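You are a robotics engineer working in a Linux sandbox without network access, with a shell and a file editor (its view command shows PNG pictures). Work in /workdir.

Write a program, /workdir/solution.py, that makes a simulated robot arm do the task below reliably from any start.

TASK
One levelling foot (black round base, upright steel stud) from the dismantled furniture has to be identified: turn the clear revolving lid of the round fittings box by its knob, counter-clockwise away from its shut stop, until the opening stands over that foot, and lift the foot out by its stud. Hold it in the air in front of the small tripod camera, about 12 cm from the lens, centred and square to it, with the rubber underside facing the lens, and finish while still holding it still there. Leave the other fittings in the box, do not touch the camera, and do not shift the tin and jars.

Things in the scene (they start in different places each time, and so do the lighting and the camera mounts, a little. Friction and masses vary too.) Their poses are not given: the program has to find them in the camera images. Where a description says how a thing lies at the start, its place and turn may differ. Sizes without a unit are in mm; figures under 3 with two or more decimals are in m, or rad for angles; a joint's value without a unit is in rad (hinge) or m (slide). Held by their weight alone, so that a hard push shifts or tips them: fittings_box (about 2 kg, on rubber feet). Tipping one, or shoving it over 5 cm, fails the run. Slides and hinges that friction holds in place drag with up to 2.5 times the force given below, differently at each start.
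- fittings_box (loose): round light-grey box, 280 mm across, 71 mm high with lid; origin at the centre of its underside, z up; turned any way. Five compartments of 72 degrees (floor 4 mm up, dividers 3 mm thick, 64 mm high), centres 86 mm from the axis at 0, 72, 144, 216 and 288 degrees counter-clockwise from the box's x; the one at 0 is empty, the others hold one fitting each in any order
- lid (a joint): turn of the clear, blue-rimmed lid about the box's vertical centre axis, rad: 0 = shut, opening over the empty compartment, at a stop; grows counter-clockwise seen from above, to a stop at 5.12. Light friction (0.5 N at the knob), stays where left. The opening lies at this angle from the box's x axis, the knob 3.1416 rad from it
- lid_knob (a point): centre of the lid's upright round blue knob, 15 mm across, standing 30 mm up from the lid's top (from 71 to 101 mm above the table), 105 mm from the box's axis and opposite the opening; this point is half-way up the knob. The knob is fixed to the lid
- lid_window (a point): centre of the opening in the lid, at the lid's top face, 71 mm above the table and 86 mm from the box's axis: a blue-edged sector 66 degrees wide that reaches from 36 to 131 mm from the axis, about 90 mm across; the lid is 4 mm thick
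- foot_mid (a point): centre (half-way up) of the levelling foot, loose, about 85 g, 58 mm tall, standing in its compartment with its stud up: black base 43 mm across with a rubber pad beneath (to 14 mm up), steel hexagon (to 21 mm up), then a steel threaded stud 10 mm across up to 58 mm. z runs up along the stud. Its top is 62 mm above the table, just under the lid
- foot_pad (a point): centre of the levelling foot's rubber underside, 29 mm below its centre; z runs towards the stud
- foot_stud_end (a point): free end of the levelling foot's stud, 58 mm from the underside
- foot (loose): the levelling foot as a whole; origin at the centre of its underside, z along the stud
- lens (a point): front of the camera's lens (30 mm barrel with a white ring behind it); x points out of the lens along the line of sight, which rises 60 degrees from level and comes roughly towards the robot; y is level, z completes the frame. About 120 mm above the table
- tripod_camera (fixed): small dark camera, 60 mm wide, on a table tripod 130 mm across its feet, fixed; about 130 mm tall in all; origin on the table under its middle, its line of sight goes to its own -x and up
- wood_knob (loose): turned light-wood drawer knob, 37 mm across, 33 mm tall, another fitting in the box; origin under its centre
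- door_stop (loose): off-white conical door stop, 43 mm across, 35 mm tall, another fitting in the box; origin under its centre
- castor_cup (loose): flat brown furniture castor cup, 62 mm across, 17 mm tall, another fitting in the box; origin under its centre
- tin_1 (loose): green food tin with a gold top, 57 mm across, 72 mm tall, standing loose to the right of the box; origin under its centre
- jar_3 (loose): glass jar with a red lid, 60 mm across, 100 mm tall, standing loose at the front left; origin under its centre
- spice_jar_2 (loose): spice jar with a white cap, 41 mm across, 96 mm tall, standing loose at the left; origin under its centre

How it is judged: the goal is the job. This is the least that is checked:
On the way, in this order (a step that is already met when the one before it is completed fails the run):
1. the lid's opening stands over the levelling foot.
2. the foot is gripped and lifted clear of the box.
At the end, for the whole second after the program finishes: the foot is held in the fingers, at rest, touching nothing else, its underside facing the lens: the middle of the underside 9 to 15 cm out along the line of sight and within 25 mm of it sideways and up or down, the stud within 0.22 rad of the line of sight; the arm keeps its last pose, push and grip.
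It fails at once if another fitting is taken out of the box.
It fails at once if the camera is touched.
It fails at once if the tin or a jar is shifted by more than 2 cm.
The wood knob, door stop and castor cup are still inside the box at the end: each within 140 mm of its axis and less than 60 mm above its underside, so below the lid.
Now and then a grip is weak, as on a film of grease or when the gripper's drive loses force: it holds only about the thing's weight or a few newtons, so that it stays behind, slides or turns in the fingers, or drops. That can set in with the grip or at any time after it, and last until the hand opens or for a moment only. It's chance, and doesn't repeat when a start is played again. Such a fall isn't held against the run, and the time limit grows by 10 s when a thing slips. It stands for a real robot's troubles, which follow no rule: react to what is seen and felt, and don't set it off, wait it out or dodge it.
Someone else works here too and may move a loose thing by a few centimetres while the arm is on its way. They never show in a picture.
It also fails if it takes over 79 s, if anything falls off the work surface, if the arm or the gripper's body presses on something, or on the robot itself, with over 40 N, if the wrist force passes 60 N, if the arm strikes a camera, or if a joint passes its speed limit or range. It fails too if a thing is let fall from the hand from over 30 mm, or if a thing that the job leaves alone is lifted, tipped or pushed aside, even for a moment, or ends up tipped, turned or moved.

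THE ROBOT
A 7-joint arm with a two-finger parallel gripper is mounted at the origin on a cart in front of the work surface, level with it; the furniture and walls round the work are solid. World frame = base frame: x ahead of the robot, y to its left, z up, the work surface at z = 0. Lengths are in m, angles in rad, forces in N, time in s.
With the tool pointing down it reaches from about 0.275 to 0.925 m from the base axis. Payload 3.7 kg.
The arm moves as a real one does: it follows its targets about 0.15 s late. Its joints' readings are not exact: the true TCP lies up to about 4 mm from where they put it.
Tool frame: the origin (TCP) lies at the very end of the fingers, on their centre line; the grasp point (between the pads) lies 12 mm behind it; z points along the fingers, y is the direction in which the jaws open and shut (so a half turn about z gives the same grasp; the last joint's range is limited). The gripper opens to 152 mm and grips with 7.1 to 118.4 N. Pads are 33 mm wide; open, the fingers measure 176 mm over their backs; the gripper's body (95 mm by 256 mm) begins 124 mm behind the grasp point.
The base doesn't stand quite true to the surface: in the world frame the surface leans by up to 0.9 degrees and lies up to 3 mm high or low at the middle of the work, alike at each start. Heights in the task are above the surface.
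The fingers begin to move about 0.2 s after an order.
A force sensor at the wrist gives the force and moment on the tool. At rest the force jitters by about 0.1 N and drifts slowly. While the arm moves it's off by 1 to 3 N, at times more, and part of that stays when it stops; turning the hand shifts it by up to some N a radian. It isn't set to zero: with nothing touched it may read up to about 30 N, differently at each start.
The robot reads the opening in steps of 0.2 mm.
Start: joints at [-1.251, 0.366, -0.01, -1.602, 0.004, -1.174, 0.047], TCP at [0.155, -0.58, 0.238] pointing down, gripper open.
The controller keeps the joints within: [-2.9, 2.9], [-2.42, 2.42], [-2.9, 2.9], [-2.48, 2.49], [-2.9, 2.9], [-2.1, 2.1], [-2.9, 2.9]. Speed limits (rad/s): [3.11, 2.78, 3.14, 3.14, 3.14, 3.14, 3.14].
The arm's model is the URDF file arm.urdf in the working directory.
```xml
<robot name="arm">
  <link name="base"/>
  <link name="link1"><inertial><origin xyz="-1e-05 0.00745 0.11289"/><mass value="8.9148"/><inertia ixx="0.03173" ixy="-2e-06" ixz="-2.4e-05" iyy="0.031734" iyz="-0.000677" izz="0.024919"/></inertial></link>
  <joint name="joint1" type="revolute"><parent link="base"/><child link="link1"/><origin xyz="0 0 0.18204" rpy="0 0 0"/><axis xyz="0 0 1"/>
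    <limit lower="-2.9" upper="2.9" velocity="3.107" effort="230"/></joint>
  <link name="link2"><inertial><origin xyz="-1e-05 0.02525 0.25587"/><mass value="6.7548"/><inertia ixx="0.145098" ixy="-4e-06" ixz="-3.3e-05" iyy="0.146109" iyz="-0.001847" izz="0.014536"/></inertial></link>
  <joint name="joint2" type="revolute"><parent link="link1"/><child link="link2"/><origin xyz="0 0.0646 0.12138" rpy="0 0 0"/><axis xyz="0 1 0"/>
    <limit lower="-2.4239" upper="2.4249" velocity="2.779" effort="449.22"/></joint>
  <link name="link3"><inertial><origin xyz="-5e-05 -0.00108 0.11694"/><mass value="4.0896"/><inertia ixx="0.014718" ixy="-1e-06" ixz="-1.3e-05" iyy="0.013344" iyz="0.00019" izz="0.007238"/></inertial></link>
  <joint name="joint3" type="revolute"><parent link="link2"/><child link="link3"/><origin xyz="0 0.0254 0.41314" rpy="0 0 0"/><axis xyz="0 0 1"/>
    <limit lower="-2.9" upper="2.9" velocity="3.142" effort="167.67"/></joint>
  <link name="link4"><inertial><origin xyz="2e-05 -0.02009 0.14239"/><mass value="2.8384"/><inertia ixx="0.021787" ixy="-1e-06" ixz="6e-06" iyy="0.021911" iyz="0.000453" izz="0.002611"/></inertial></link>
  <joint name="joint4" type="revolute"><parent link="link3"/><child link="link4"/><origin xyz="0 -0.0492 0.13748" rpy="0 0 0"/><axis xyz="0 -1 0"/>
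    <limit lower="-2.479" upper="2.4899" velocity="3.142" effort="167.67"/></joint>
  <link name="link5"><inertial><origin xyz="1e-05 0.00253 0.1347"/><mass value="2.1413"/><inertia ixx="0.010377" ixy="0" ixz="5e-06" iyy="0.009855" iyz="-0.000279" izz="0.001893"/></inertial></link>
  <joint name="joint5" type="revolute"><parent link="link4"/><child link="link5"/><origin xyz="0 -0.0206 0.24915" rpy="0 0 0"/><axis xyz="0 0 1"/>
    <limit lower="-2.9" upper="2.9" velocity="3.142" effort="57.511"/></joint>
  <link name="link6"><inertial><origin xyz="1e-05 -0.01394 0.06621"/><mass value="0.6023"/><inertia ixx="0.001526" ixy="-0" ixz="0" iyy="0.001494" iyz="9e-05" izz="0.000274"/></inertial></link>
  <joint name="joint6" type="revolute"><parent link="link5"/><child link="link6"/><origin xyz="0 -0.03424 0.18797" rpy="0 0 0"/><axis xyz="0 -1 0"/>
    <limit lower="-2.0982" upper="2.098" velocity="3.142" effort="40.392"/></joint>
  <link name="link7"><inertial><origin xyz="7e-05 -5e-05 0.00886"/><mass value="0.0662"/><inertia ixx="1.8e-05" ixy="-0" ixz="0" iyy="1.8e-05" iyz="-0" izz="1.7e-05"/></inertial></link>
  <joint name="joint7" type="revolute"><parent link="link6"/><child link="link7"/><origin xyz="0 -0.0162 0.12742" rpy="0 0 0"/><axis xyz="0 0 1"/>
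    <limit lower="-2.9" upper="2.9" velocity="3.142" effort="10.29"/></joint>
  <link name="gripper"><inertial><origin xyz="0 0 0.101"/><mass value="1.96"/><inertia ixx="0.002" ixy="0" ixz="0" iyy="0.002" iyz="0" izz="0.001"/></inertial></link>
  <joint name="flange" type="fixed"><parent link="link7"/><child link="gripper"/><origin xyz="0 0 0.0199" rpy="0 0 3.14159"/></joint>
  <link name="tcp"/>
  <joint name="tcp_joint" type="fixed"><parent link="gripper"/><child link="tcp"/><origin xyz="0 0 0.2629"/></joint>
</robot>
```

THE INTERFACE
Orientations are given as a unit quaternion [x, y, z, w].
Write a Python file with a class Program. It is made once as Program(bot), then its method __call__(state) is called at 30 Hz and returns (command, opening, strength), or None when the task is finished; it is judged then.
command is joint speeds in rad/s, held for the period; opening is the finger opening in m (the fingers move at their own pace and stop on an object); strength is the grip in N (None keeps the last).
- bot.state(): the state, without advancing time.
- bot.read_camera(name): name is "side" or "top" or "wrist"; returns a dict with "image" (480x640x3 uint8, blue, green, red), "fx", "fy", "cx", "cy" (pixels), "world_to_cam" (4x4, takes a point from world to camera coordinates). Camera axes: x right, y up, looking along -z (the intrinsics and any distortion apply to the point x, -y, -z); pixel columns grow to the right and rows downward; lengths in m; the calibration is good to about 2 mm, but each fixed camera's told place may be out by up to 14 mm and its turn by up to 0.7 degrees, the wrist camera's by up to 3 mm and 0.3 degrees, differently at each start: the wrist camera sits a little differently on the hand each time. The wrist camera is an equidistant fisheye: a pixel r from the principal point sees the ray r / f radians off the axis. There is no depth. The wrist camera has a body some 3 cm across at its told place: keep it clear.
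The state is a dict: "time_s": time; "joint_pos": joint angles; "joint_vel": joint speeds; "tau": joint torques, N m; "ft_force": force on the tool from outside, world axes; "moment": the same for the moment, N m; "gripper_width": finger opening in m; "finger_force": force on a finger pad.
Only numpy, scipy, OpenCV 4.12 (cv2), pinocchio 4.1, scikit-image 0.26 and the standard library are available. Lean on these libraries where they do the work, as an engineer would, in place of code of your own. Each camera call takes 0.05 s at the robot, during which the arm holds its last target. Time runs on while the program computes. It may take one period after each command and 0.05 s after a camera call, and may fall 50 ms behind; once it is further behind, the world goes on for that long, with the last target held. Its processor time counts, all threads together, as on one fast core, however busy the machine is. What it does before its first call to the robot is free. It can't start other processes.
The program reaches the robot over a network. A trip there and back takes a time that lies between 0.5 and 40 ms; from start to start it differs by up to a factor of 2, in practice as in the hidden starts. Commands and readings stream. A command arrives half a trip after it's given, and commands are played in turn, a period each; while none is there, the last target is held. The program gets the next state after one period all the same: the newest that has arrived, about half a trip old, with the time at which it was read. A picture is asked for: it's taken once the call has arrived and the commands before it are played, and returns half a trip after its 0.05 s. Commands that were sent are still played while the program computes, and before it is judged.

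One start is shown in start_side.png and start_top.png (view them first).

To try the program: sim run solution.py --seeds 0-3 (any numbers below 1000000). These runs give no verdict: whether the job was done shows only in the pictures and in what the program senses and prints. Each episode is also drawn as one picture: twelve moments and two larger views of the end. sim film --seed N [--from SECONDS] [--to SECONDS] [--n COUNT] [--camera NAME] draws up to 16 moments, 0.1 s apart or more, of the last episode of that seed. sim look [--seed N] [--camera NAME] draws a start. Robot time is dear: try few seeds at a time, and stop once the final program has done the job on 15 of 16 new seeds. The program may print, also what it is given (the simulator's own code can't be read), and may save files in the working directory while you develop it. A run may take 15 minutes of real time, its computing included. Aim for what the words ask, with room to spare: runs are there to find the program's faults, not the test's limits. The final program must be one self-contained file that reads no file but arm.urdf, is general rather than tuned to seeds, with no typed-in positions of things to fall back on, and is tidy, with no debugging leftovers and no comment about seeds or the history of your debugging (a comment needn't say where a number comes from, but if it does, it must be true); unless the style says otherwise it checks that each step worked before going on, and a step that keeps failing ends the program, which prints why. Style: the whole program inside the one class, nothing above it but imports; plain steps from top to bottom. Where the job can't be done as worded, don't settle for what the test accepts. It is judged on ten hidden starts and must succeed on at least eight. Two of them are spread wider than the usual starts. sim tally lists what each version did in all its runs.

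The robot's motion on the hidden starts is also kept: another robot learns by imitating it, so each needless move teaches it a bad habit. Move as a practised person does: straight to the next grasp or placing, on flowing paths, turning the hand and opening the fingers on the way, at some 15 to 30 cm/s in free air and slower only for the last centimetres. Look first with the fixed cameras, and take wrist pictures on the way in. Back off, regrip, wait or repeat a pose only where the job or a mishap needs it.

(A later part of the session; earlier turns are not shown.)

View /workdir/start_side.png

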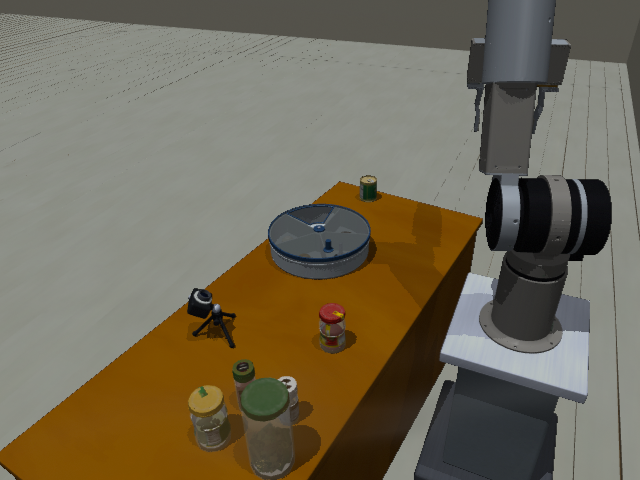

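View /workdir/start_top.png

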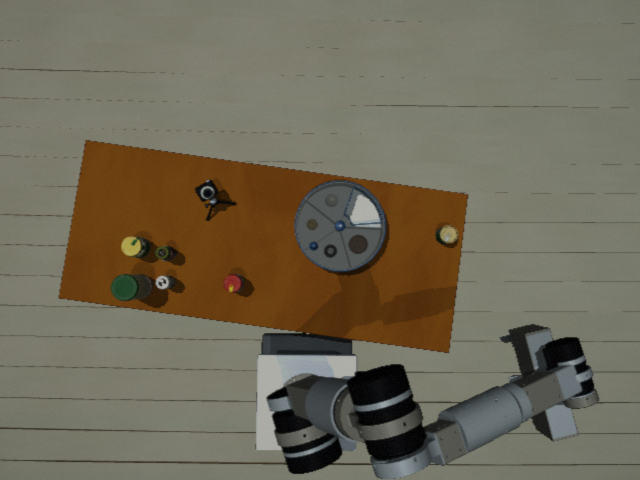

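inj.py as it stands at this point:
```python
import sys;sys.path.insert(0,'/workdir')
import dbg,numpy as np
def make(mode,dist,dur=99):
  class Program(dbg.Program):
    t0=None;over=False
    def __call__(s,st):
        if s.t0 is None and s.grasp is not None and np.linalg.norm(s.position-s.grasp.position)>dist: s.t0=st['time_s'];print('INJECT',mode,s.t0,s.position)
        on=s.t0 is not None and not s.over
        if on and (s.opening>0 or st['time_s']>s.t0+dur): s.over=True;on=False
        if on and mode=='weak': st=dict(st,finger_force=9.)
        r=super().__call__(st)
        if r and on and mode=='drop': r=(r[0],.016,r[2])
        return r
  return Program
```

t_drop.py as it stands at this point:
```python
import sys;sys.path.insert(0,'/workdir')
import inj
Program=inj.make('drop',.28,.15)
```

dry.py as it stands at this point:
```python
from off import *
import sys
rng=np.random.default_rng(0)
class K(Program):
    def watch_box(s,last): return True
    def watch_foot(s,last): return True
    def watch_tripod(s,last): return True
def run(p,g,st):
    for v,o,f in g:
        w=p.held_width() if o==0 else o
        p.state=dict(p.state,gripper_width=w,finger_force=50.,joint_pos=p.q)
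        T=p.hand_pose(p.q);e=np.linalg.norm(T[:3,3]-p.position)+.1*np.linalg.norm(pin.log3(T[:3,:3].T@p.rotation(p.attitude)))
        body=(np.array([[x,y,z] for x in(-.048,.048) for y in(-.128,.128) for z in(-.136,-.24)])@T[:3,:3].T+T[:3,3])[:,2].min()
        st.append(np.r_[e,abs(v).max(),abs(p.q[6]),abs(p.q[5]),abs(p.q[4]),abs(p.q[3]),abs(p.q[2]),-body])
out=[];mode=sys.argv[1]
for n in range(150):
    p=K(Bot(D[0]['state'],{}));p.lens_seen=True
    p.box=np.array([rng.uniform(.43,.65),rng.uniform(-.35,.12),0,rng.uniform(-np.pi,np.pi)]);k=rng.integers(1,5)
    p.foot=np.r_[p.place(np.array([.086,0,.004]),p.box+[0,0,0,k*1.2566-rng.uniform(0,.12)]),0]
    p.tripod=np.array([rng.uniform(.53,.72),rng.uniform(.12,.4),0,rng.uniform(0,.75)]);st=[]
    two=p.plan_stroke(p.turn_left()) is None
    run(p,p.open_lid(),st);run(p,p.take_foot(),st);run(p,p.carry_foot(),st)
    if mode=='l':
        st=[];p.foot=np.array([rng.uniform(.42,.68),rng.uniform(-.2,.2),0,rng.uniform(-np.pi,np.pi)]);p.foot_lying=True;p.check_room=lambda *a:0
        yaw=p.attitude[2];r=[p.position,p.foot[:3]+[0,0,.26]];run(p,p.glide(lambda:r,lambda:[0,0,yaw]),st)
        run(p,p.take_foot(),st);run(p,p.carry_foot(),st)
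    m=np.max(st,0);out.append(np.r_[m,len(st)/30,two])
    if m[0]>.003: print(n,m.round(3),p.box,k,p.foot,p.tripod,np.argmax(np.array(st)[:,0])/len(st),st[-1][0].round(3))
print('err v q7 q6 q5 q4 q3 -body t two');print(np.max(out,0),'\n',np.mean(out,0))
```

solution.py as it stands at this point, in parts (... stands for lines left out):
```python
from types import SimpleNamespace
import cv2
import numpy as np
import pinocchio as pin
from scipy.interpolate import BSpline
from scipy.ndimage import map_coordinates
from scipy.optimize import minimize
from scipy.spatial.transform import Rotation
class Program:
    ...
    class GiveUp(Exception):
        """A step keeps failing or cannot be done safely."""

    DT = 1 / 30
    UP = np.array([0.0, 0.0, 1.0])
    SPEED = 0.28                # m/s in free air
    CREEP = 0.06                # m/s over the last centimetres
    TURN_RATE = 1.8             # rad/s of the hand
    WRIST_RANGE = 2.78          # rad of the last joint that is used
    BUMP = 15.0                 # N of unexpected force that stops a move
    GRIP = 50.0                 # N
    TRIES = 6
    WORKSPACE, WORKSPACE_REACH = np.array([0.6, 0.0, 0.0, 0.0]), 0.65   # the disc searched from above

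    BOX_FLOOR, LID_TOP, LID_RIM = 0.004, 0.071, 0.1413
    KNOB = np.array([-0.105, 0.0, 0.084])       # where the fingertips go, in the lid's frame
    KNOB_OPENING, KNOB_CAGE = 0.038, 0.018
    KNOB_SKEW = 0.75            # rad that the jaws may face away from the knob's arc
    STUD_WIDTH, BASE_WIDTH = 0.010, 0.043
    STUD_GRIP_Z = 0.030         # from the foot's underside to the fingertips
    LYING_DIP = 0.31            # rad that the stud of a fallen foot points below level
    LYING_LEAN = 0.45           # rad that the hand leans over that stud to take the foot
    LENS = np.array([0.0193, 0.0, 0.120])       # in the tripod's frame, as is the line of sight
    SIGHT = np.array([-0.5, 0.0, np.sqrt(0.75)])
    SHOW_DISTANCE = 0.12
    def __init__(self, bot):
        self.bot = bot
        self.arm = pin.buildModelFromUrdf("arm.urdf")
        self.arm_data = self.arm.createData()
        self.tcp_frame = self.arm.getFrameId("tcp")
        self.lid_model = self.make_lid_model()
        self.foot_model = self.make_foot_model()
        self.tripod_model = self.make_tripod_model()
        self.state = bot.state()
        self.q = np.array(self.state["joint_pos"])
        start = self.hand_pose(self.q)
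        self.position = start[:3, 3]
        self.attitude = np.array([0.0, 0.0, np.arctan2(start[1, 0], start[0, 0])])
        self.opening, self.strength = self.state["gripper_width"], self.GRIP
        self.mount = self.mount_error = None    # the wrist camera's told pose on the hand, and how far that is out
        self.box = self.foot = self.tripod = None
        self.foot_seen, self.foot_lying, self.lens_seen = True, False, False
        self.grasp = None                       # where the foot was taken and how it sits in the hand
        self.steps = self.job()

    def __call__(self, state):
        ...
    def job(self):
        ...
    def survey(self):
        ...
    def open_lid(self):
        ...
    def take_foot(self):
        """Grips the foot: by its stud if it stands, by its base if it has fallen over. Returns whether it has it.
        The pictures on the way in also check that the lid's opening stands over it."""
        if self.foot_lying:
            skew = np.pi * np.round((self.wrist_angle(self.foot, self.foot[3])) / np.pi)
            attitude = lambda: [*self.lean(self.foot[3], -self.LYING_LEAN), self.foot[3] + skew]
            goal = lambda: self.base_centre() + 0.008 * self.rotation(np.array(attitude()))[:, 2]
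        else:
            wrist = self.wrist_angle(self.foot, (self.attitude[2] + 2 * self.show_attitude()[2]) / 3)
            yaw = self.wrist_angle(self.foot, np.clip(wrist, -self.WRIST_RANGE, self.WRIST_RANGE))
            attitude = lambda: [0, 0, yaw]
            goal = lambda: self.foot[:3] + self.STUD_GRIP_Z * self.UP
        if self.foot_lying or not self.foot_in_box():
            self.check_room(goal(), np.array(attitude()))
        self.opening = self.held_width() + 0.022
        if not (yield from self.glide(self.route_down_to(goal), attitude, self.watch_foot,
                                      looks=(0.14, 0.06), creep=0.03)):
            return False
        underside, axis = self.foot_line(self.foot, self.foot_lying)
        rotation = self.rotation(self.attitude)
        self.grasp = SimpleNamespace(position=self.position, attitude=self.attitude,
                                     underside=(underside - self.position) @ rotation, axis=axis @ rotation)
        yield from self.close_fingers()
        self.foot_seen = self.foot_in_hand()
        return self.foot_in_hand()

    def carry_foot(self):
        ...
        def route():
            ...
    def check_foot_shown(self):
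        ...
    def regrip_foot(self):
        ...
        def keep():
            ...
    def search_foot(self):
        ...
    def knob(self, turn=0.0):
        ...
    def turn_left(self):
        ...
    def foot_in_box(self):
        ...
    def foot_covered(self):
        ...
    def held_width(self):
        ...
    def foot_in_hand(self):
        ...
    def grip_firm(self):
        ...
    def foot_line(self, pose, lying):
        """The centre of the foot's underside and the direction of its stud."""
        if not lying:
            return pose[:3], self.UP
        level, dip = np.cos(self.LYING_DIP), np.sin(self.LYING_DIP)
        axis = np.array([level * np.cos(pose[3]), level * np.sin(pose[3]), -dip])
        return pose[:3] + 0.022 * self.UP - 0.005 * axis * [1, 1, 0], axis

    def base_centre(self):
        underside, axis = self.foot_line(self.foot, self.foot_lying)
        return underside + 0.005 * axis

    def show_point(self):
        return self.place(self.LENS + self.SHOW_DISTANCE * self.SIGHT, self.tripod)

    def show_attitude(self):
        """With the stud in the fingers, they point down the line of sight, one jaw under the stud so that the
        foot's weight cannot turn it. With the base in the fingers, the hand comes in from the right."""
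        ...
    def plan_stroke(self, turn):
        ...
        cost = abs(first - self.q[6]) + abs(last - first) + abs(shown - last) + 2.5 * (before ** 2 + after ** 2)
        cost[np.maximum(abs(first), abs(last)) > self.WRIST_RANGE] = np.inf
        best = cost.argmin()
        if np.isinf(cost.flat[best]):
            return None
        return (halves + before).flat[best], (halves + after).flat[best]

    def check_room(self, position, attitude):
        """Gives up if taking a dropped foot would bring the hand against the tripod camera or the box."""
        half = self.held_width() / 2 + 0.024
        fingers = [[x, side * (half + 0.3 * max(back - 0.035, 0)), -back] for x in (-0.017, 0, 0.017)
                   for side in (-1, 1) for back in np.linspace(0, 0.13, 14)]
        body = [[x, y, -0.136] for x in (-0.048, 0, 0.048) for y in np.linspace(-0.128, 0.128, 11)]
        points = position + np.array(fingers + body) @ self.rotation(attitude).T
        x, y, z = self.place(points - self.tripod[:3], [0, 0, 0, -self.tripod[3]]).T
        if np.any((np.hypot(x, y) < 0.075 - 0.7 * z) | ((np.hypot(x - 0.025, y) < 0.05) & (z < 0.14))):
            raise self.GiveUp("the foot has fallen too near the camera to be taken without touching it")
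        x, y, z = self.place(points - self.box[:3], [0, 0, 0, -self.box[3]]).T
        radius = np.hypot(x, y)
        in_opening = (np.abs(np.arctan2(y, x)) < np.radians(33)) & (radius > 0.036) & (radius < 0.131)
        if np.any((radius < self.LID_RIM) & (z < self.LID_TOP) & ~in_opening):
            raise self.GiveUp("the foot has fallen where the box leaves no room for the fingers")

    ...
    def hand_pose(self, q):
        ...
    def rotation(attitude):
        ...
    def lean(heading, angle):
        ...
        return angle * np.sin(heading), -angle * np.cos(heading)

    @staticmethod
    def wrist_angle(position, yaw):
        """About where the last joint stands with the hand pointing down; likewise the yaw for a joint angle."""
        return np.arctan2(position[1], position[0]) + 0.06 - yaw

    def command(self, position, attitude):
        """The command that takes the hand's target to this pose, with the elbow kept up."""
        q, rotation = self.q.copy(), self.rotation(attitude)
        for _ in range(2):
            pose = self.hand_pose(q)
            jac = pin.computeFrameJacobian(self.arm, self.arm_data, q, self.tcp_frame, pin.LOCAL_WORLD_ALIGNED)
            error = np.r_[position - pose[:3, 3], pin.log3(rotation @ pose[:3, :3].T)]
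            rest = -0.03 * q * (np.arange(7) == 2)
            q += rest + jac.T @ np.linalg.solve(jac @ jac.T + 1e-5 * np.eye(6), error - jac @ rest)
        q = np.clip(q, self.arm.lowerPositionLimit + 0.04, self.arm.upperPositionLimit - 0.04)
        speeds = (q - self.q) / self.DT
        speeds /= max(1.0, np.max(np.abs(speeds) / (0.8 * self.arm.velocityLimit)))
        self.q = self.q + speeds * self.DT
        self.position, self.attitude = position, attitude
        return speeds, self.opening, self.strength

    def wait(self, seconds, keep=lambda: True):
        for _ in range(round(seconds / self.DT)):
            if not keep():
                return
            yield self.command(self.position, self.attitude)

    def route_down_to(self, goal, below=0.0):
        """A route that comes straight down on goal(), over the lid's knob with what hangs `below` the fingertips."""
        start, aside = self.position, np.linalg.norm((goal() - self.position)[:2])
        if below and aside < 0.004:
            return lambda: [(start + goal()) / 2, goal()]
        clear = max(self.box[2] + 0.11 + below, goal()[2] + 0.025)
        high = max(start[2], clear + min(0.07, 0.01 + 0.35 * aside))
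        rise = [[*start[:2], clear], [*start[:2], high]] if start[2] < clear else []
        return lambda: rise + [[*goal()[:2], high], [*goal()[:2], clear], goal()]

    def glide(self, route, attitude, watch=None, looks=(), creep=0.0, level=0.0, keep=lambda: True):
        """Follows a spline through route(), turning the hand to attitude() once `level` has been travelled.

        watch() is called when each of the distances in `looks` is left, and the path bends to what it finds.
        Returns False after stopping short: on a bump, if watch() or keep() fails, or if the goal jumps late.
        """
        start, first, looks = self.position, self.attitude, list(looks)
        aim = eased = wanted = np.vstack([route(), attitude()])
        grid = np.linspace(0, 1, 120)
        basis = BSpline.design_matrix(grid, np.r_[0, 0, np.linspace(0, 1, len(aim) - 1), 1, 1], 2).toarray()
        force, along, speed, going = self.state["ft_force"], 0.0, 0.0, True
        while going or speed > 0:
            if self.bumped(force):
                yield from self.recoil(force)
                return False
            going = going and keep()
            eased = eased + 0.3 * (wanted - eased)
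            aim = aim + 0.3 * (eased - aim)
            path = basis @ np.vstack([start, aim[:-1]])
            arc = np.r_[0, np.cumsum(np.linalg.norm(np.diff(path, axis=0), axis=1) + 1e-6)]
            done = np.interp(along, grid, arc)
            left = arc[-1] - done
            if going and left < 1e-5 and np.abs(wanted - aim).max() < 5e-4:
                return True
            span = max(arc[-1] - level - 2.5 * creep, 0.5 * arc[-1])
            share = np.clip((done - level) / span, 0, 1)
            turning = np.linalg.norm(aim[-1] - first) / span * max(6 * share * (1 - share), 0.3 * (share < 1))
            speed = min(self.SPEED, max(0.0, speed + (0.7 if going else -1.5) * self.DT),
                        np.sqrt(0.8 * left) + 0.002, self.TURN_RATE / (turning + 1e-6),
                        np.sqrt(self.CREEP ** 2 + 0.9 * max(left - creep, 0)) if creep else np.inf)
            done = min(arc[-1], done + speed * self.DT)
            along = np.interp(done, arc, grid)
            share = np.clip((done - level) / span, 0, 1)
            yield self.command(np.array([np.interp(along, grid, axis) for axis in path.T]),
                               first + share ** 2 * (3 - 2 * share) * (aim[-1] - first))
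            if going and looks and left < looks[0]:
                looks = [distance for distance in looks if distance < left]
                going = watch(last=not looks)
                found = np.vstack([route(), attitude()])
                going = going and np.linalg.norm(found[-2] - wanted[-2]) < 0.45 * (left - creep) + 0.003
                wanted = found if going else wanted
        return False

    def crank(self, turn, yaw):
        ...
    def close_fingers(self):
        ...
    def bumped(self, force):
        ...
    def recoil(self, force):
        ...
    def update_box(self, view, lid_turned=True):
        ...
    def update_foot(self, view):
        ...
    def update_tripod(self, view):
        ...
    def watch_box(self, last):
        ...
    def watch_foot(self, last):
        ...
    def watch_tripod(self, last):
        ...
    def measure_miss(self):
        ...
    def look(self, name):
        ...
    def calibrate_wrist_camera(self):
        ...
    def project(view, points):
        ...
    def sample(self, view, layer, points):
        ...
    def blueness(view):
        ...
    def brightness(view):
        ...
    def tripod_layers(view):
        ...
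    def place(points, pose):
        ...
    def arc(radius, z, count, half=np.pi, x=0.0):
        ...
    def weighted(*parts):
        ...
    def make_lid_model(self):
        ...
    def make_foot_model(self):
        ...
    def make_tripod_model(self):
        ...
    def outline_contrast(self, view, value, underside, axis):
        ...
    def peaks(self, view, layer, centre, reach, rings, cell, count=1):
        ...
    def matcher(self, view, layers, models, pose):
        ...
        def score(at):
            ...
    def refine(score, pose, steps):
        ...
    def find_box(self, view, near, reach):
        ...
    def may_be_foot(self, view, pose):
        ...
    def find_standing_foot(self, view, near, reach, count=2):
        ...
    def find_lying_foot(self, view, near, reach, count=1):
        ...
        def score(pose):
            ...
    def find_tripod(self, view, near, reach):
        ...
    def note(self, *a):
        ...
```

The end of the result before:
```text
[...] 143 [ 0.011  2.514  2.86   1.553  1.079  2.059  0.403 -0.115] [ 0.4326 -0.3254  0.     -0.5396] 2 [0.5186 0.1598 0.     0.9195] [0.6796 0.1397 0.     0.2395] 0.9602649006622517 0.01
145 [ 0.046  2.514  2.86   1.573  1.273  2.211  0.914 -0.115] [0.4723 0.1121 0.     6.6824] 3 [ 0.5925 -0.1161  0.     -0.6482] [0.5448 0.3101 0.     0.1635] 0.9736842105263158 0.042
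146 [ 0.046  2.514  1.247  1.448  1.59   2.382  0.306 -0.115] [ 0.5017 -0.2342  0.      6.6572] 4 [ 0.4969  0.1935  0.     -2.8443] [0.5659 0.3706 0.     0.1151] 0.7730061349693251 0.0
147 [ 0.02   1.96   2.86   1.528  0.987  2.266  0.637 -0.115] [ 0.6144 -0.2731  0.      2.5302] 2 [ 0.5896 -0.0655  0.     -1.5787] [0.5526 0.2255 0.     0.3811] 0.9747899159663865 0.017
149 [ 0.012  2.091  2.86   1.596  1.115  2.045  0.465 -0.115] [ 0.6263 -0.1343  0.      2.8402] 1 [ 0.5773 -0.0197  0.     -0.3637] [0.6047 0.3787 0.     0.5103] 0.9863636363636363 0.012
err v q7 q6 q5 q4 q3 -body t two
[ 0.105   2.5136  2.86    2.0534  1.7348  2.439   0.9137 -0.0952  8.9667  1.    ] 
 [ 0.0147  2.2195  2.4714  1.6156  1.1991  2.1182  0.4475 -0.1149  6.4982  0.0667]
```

```bash
cd /workdir; python3 - <<'E'
s=open('solution.py').read()
def R(a,b):
    global s
    assert s.count(a)==1,a
    s=s.replace(a,b)
R("WRIST_RANGE = 2.78","WRIST_RANGE = 2.75")
R('''        if self.foot_lying:
            skew = np.pi * np.round((self.wrist_angle(self.foot, self.foot[3])) / np.pi)
            attitude = lambda: [*self.lean(self.foot[3], -self.LYING_LEAN), self.foot[3] + skew]
            goal = lambda: self.base_centre() + 0.008 * self.rotation(np.array(attitude()))[:, 2]
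        else:
            wrist = self.wrist_angle(self.foot, (self.attitude[2] + 2 * self.show_attitude()[2]) / 3)
            yaw = self.wrist_angle(self.foot, np.clip(wrist, -self.WRIST_RANGE, self.WRIST_RANGE))
            attitude = lambda: [0, 0, yaw]
            goal = lambda: self.foot[:3] + self.STUD_GRIP_Z * self.UP
''','''        goal, attitude = self.plan_base_grasp() if self.foot_lying else self.plan_stud_grasp()
''')
R('''    def check_room(self''','''    def plan_stud_grasp(self):
        """Position and attitude, following the standing foot: the hand is already turned most of the way to the lens."""
        wrist = self.wrist_angle(self.foot, (self.attitude[2] + 2 * self.show_attitude()[2]) / 3)
        yaw = self.wrist_angle(self.foot, np.clip(wrist, -self.WRIST_RANGE, self.WRIST_RANGE))
        return lambda: self.foot[:3] + self.STUD_GRIP_Z * self.UP, lambda: np.array([0, 0, yaw])

    def plan_base_grasp(self):
        """Position and attitude, following the lying foot. The hand leans over the stud as far as the elbow
        allows, with its camera on the underside's side if the wrist allows: both make the foot easier to show."""
        towards = np.array([np.cos(self.foot[3]), np.sin(self.foot[3])])
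        angle = next((angle for angle in np.linspace(self.LYING_LEAN, 0, 10)
                      if np.linalg.norm(self.foot[:2] + 0.41 * np.sin(angle) * towards) > 0.37), 0.0)
        wrist = (self.wrist_angle(self.foot, self.foot[3] + np.pi) + np.pi) % (2 * np.pi) - np.pi
        if abs(wrist) > self.WRIST_RANGE + 0.15:
            wrist -= np.sign(wrist) * np.pi
        offset = self.wrist_angle(self.foot, wrist) - self.foot[3]

        def attitude():
            return np.array([*self.lean(self.foot[3], -angle), self.foot[3] + offset])

        def position():
            underside, axis = self.foot_line(self.foot, True)
            return underside + 0.005 * axis + 0.008 * self.rotation(attitude())[:, 2]
        return position, attitude

    def check_room(self''')
R("self.check_room(goal(), np.array(attitude()))","self.check_room(goal(), attitude())")
a=s.index("    def base_centre");b=s.index("    def show_point");s=s[:a]+s[b:]
a=s.index("    def command(");b=s.index("    def wait(")
s=s[:a]+'''    def command(self, position, attitude):
        """The command that takes the hand's target to this pose. The elbow stays up unless a joint is at its limit."""
        q, rotation = self.q.copy(), self.rotation(attitude)
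        low, high = self.arm.lowerPositionLimit + 0.05, self.arm.upperPositionLimit - 0.05
        for _ in range(2):
            pose = self.hand_pose(q)
            jac = pin.computeFrameJacobian(self.arm, self.arm_data, q, self.tcp_frame, pin.LOCAL_WORLD_ALIGNED)
            error = np.r_[position - pose[:3, 3], pin.log3(rotation @ pose[:3, :3].T)]
            rest = -0.03 * q * (np.arange(7) == 2)
            step = rest + jac.T @ np.linalg.solve(jac @ jac.T + 1e-5 * np.eye(6), error - jac @ rest)
            free = (low <= q + step) & (q + step <= high)
            if not free.all():
                step = (jac * free).T @ np.linalg.solve((jac * free) @ jac.T + 1e-3 * np.eye(6), error)
            q = np.clip(q + step, low, high)
        speeds = (q - self.q) / self.DT
        self.haste = np.max(np.abs(speeds) / self.arm.velocityLimit)
        speeds /= max(1.0, self.haste / 0.8)
        self.q = self.q + speeds * self.DT
        self.position, self.attitude = position, attitude
        return speeds, self.opening, self.strength

    def check_reached(self):
        pose = self.hand_pose(self.q)
        turned = np.linalg.norm(pin.log3(self.rotation(self.attitude) @ pose[:3, :3].T))
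        if np.linalg.norm(pose[:3, 3] - self.position) > 0.005 or turned > 0.08:
            raise self.GiveUp("the pose needed is beyond the arm's reach")

'''+s[b:]
R('''np.abs(wanted - aim).max() < 5e-4:
                return True''','''np.abs(wanted - aim).max() < 5e-4:
                self.check_reached()
                return True''')
R('''            speed = min(self.SPEED, max(0.0, speed + (0.7 if going else -1.5) * self.DT),
''','''            speed = min(self.SPEED, max(0.0, speed + (0.7 if going else -1.5) * self.DT),
                        max(0.65 * speed / self.haste, 0.01) if self.haste > 0.65 else np.inf,
''')
R("        self.mount = self.mount_error = None ","        self.haste = 0.0                        # the last command's largest joint speed, as a share of its limit\n        self.mount = self.mount_error = None ")
open('solution.py','w').write(s)
E
sed -i 's/    def watch_tripod(s,last): return True/&\n    def check_reached(s): pass/; s/if m\[0\]>.003/if m[0]>.008/' dry.py; python3 dry.py n; python3 dry.py l
```

```text
err v q7 q6 q5 q4 q3 -body t two
[ 0.      2.2297  2.7891  1.2873  0.7077  2.4171  0.4978 -0.17   15.4667  1.    ] 
 [ 0.      1.6539  2.2285  1.177   0.3585  2.1781  0.3174 -0.17   10.9807  0.0533]
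17 [ 0.01   2.514  2.848  1.434  1.272  2.057  1.292 -0.115] [0.5946 0.0545 0.     3.4327] 4 [0.5228 0.1641 0.     0.3858] [0.6573 0.3201 0.     0.1253] 0.8777777777777778 0.0
18 [ 0.012  2.514  2.848  1.577  1.329  2.015  1.317 -0.115] [ 0.5572 -0.2588  0.      5.1912] 4 [0.6209 0.1913 0.     0.5647] [0.7166 0.28   0.     0.0048] 0.8841463414634146 0.0
61 [ 0.01   2.514  2.848  1.457  1.223  2.076  1.323 -0.115] [0.4844 0.029  0.     0.8558] 1 [ 0.5022 -0.0493  0.     -0.0364] [0.6443 0.3411 0.     0.1406] 0.8772727272727273 0.0
119 [ 0.009  2.514  2.679  2.006  0.899  2.33   0.608 -0.115] [ 0.4774 -0.286   0.      5.6136] 3 [0.5035 0.1372 0.     2.9024] [0.5946 0.1237 0.     0.6987] 0.7341040462427746 0.0
128 [ 0.008  2.514  2.845  1.366  1.178  2.42   1.519 -0.115] [ 0.4332 -0.285   0.      3.1374] 1 [ 0.4739 -0.0208  0.      0.1496] [0.5405 0.2742 0.     0.0208] 0.8480392156862745 0.0
err v q7 q6 q5 q4 q3 -body t two
[ 0.0115  2.5136  2.85    2.0482  1.6898  2.42    1.5192 -0.0744  9.1667  1.    ] 
 [ 0.0006  2.0799  2.3258  1.6813  1.2401  2.1115  0.3713 -0.1117  6.6531  0.0667]
```

```bash
cd /workdir; mk(){ echo "import sys;sys.path.insert(0,'/workdir')
import inj
Program=inj.make($2)" > $1.py; }
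mk t_drop2 "'drop',.13,.15"; F='/^seed/{p=0;print} /INJECT/{p=1} p||/peaks| id /'
sim run t_drop.py --seeds 0,2,16 | awk "$F" | grep -v "box\|left"; sim run t_drop2.py --seeds 17,18,19 | awk "$F"| grep -v " left "
```

```text
seed 0: ran (19.78 s, 0.41 s of it while the program computed)
  peaks (forces smoothed over 0.04 s; joint_speed as a share of its limit): {'wrist_N': 50.84, 'joint_speed': 0.64}
    id 0104aa
    INJECT drop 10.8 [0.54961089 0.08354976 0.23618693]
    10.90 #7 tripod [0.5804 0.2936 0.     0.6171] 0.9687
    The grip is failing: putting the foot back to grip it afresh.
    12.12 #8 tripod [0.5816 0.2948 0.     0.6324] 0.9411
    12.12 #8 lying [ 0.4862  0.1525  0.0022 -2.2689] 0.9043
    12.12 #8 found [ 0.4862  0.1525  0.0022 -2.2689] 1.0
    13.37 #9 lying [ 0.4866  0.1541  0.0022 -2.2654] 0.8685
    Bumped into something with 15 N: backing off.
    Bumped into something with 31 N: backing off.
    16.50 #11 tripod [0.5824 0.297  0.     0.6204] 0.9493
    17.25 #12 tripod [0.5854 0.2973 0.     0.6728] 0.5821
    18.33 #13 miss [ 0.0014 -0.0003  0.0014] 0.4711 0.5644 [-0.0047  0.0075 -0.014 ]
    Done: the foot is held still in front of the lens.
seed 2: ran (17.87 s, 0.41 s of it while the program computed)
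  peaks (forces smoothed over 0.04 s; joint_speed as a share of its limit): {'wrist_N': 5.85, 'joint_speed': 0.57}
    id 5b6284
    INJECT drop 9.7417 [ 0.54160849 -0.10780576  0.2325452 ]
    The grip is failing: putting the foot back to grip it afresh.
    11.01 #7 tripod [0.5817 0.1547 0.     0.3577] 0.8238
    11.01 #7 lying [ 0.4844 -0.0155 -0.     -2.2274] 0.8893
    11.01 #7 found [ 0.4844 -0.0155 -0.     -2.2274] 1.0
    12.18 #8 lying [ 0.4845 -0.0138 -0.     -2.219 ] 0.9009
    12.53 #9 lying [ 0.4845 -0.0136 -0.     -2.2219] 0.7276
    14.65 #10 tripod [0.5829 0.1576 0.     0.355 ] 0.7819
    15.38 #11 tripod [0.5829 0.1563 0.     0.3891] 0.5213
    16.43 #12 miss [-0.0015 -0.0005 -0.0003] 0.4804 0.6683 [ 0.0177  0.0119 -0.0046]
    Done: the foot is held still in front of the lens.
seed 16: ran (22.12 s, 0.31 s of it while the program computed)
  peaks (forces smoothed over 0.04 s; joint_speed as a share of its limit): {'wrist_N': 5.61, 'joint_speed': 0.6}
    id d287db
    INJECT drop 14.0333 [ 0.5121074  -0.00699376  0.23683532]
    14.10 #7 tripod [0.5866 0.198  0.     0.335 ] 0.8467
    The grip is failing: putting the foot back to grip it afresh.
    15.38 #8 tripod [0.5878 0.1976 0.     0.3357] 0.8076
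    15.38 #8 lying [ 0.4738  0.0585  0.0045 -2.5431] 0.7755
    15.38 #8 found [ 0.4738  0.0585  0.0045 -2.5431] 1.0
    16.50 #9 lying [ 0.4738  0.0587  0.0045 -2.5282] 0.6881
    16.88 #10 lying [ 0.4737  0.0593  0.0045 -2.5116] 0.6298
    18.87 #11 tripod [0.5873 0.1992 0.     0.3382] 0.8855
    19.62 #12 tripod [0.5891 0.1989 0.     0.3599] 0.512
    20.67 #13 miss [-0.0003 -0.0001 -0.0001] 0.4412 0.6113 [ 0.0088 -0.0043  0.0113]
    Done: the foot is held still in front of the lens.
seed 0 drawn, picture: /workdir/pics/film_44_0.png
seed 2 drawn, picture: /workdir/pics/film_44_2.png
seed 16 drawn, picture: /workdir/pics/film_44_16.png
seed 17: ran (14.4 s, 0.68 s of it while the program computed)
  peaks (forces smoothed over 0.04 s; joint_speed as a share of its limit): {'wrist_N': 4.13, 'joint_speed': 0.53}
    id da5188
    INJECT drop 9.6833 [ 0.47353799 -0.16518557  0.17271211]
    The grip is failing: putting the foot back to grip it afresh.
    11.12 #7 box [ 0.5571 -0.1895  0.0034  2.8565] 0.8668 0.2795
    11.12 #7 tripod [0.5919 0.224  0.     0.3272] 0.9476
    12.72 #8 box [ 0.5562 -0.1899  0.0039  2.8622] 0.907 0.7298
    12.72 #8 lying [ 0.4576 -0.1825  0.0079 -1.9832] 0.7695
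    12.72 #8 found [ 0.4576 -0.1825  0.0079 -1.9832] 1.0
    Stopped: the foot has fallen where the box leaves no room for the fingers.
seed 18: ran (13.47 s, 0.39 s of it while the program computed)
  peaks (forces smoothed over 0.04 s; joint_speed as a share of its limit): {'wrist_N': 6.11, 'joint_speed': 0.62}
    id 7b3eaf
    INJECT drop 10.4583 [0.52907519 0.04080322 0.17027384]
    The grip is failing: putting the foot back to grip it afresh.
    11.82 #7 box [ 0.5156 -0.0368  0.001   1.3954] 0.8593 0.2578
    11.82 #7 tripod [0.5778 0.2633 0.     0.3329] 0.8974
    11.82 #7 foot [0.4857 0.0722 0.072  0.    ] 0.4696 0.625
    11.82 #7 lying [ 0.4912  0.0565  0.005  -0.289 ] 0.6878
    11.82 #7 found [ 0.4912  0.0565  0.005  -0.289 ] 1.0
    Stopped: the foot has fallen where the box leaves no room for the fingers.
seed 19: ran (13.81 s, 0.82 s of it while the program computed)
  peaks (forces smoothed over 0.04 s; joint_speed as a share of its limit): {'wrist_N': 3.78, 'joint_speed': 0.44}
    id 33265d
    INJECT drop 8.95 [ 0.49500505 -0.16375531  0.16769325]
    The grip is failing: putting the foot back to grip it afresh.
    10.38 #7 box [ 0.4921 -0.0763  0.0008 -1.5267] 0.8783 0.6398
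    10.38 #7 tripod [0.6076 0.1951 0.     0.6842] 0.1373
    12.08 #8 box [ 0.4905 -0.0763  0.0008 -1.5291] 0.8411 0.795
    12.08 #8 lying [ 0.4631 -0.1619  0.0048 -2.4163] 0.6007
    12.08 #8 found [ 0.4631 -0.1619  0.0048 -2.4163] 1.0
    Stopped: the foot has fallen where the box leaves no room for the fingers.
seed 17 drawn, picture: /workdir/pics/film_47_17.png
seed 18 drawn, picture: /workdir/pics/film_47_18.png
seed 19 drawn, picture: /workdir/pics/film_47_19.png
```

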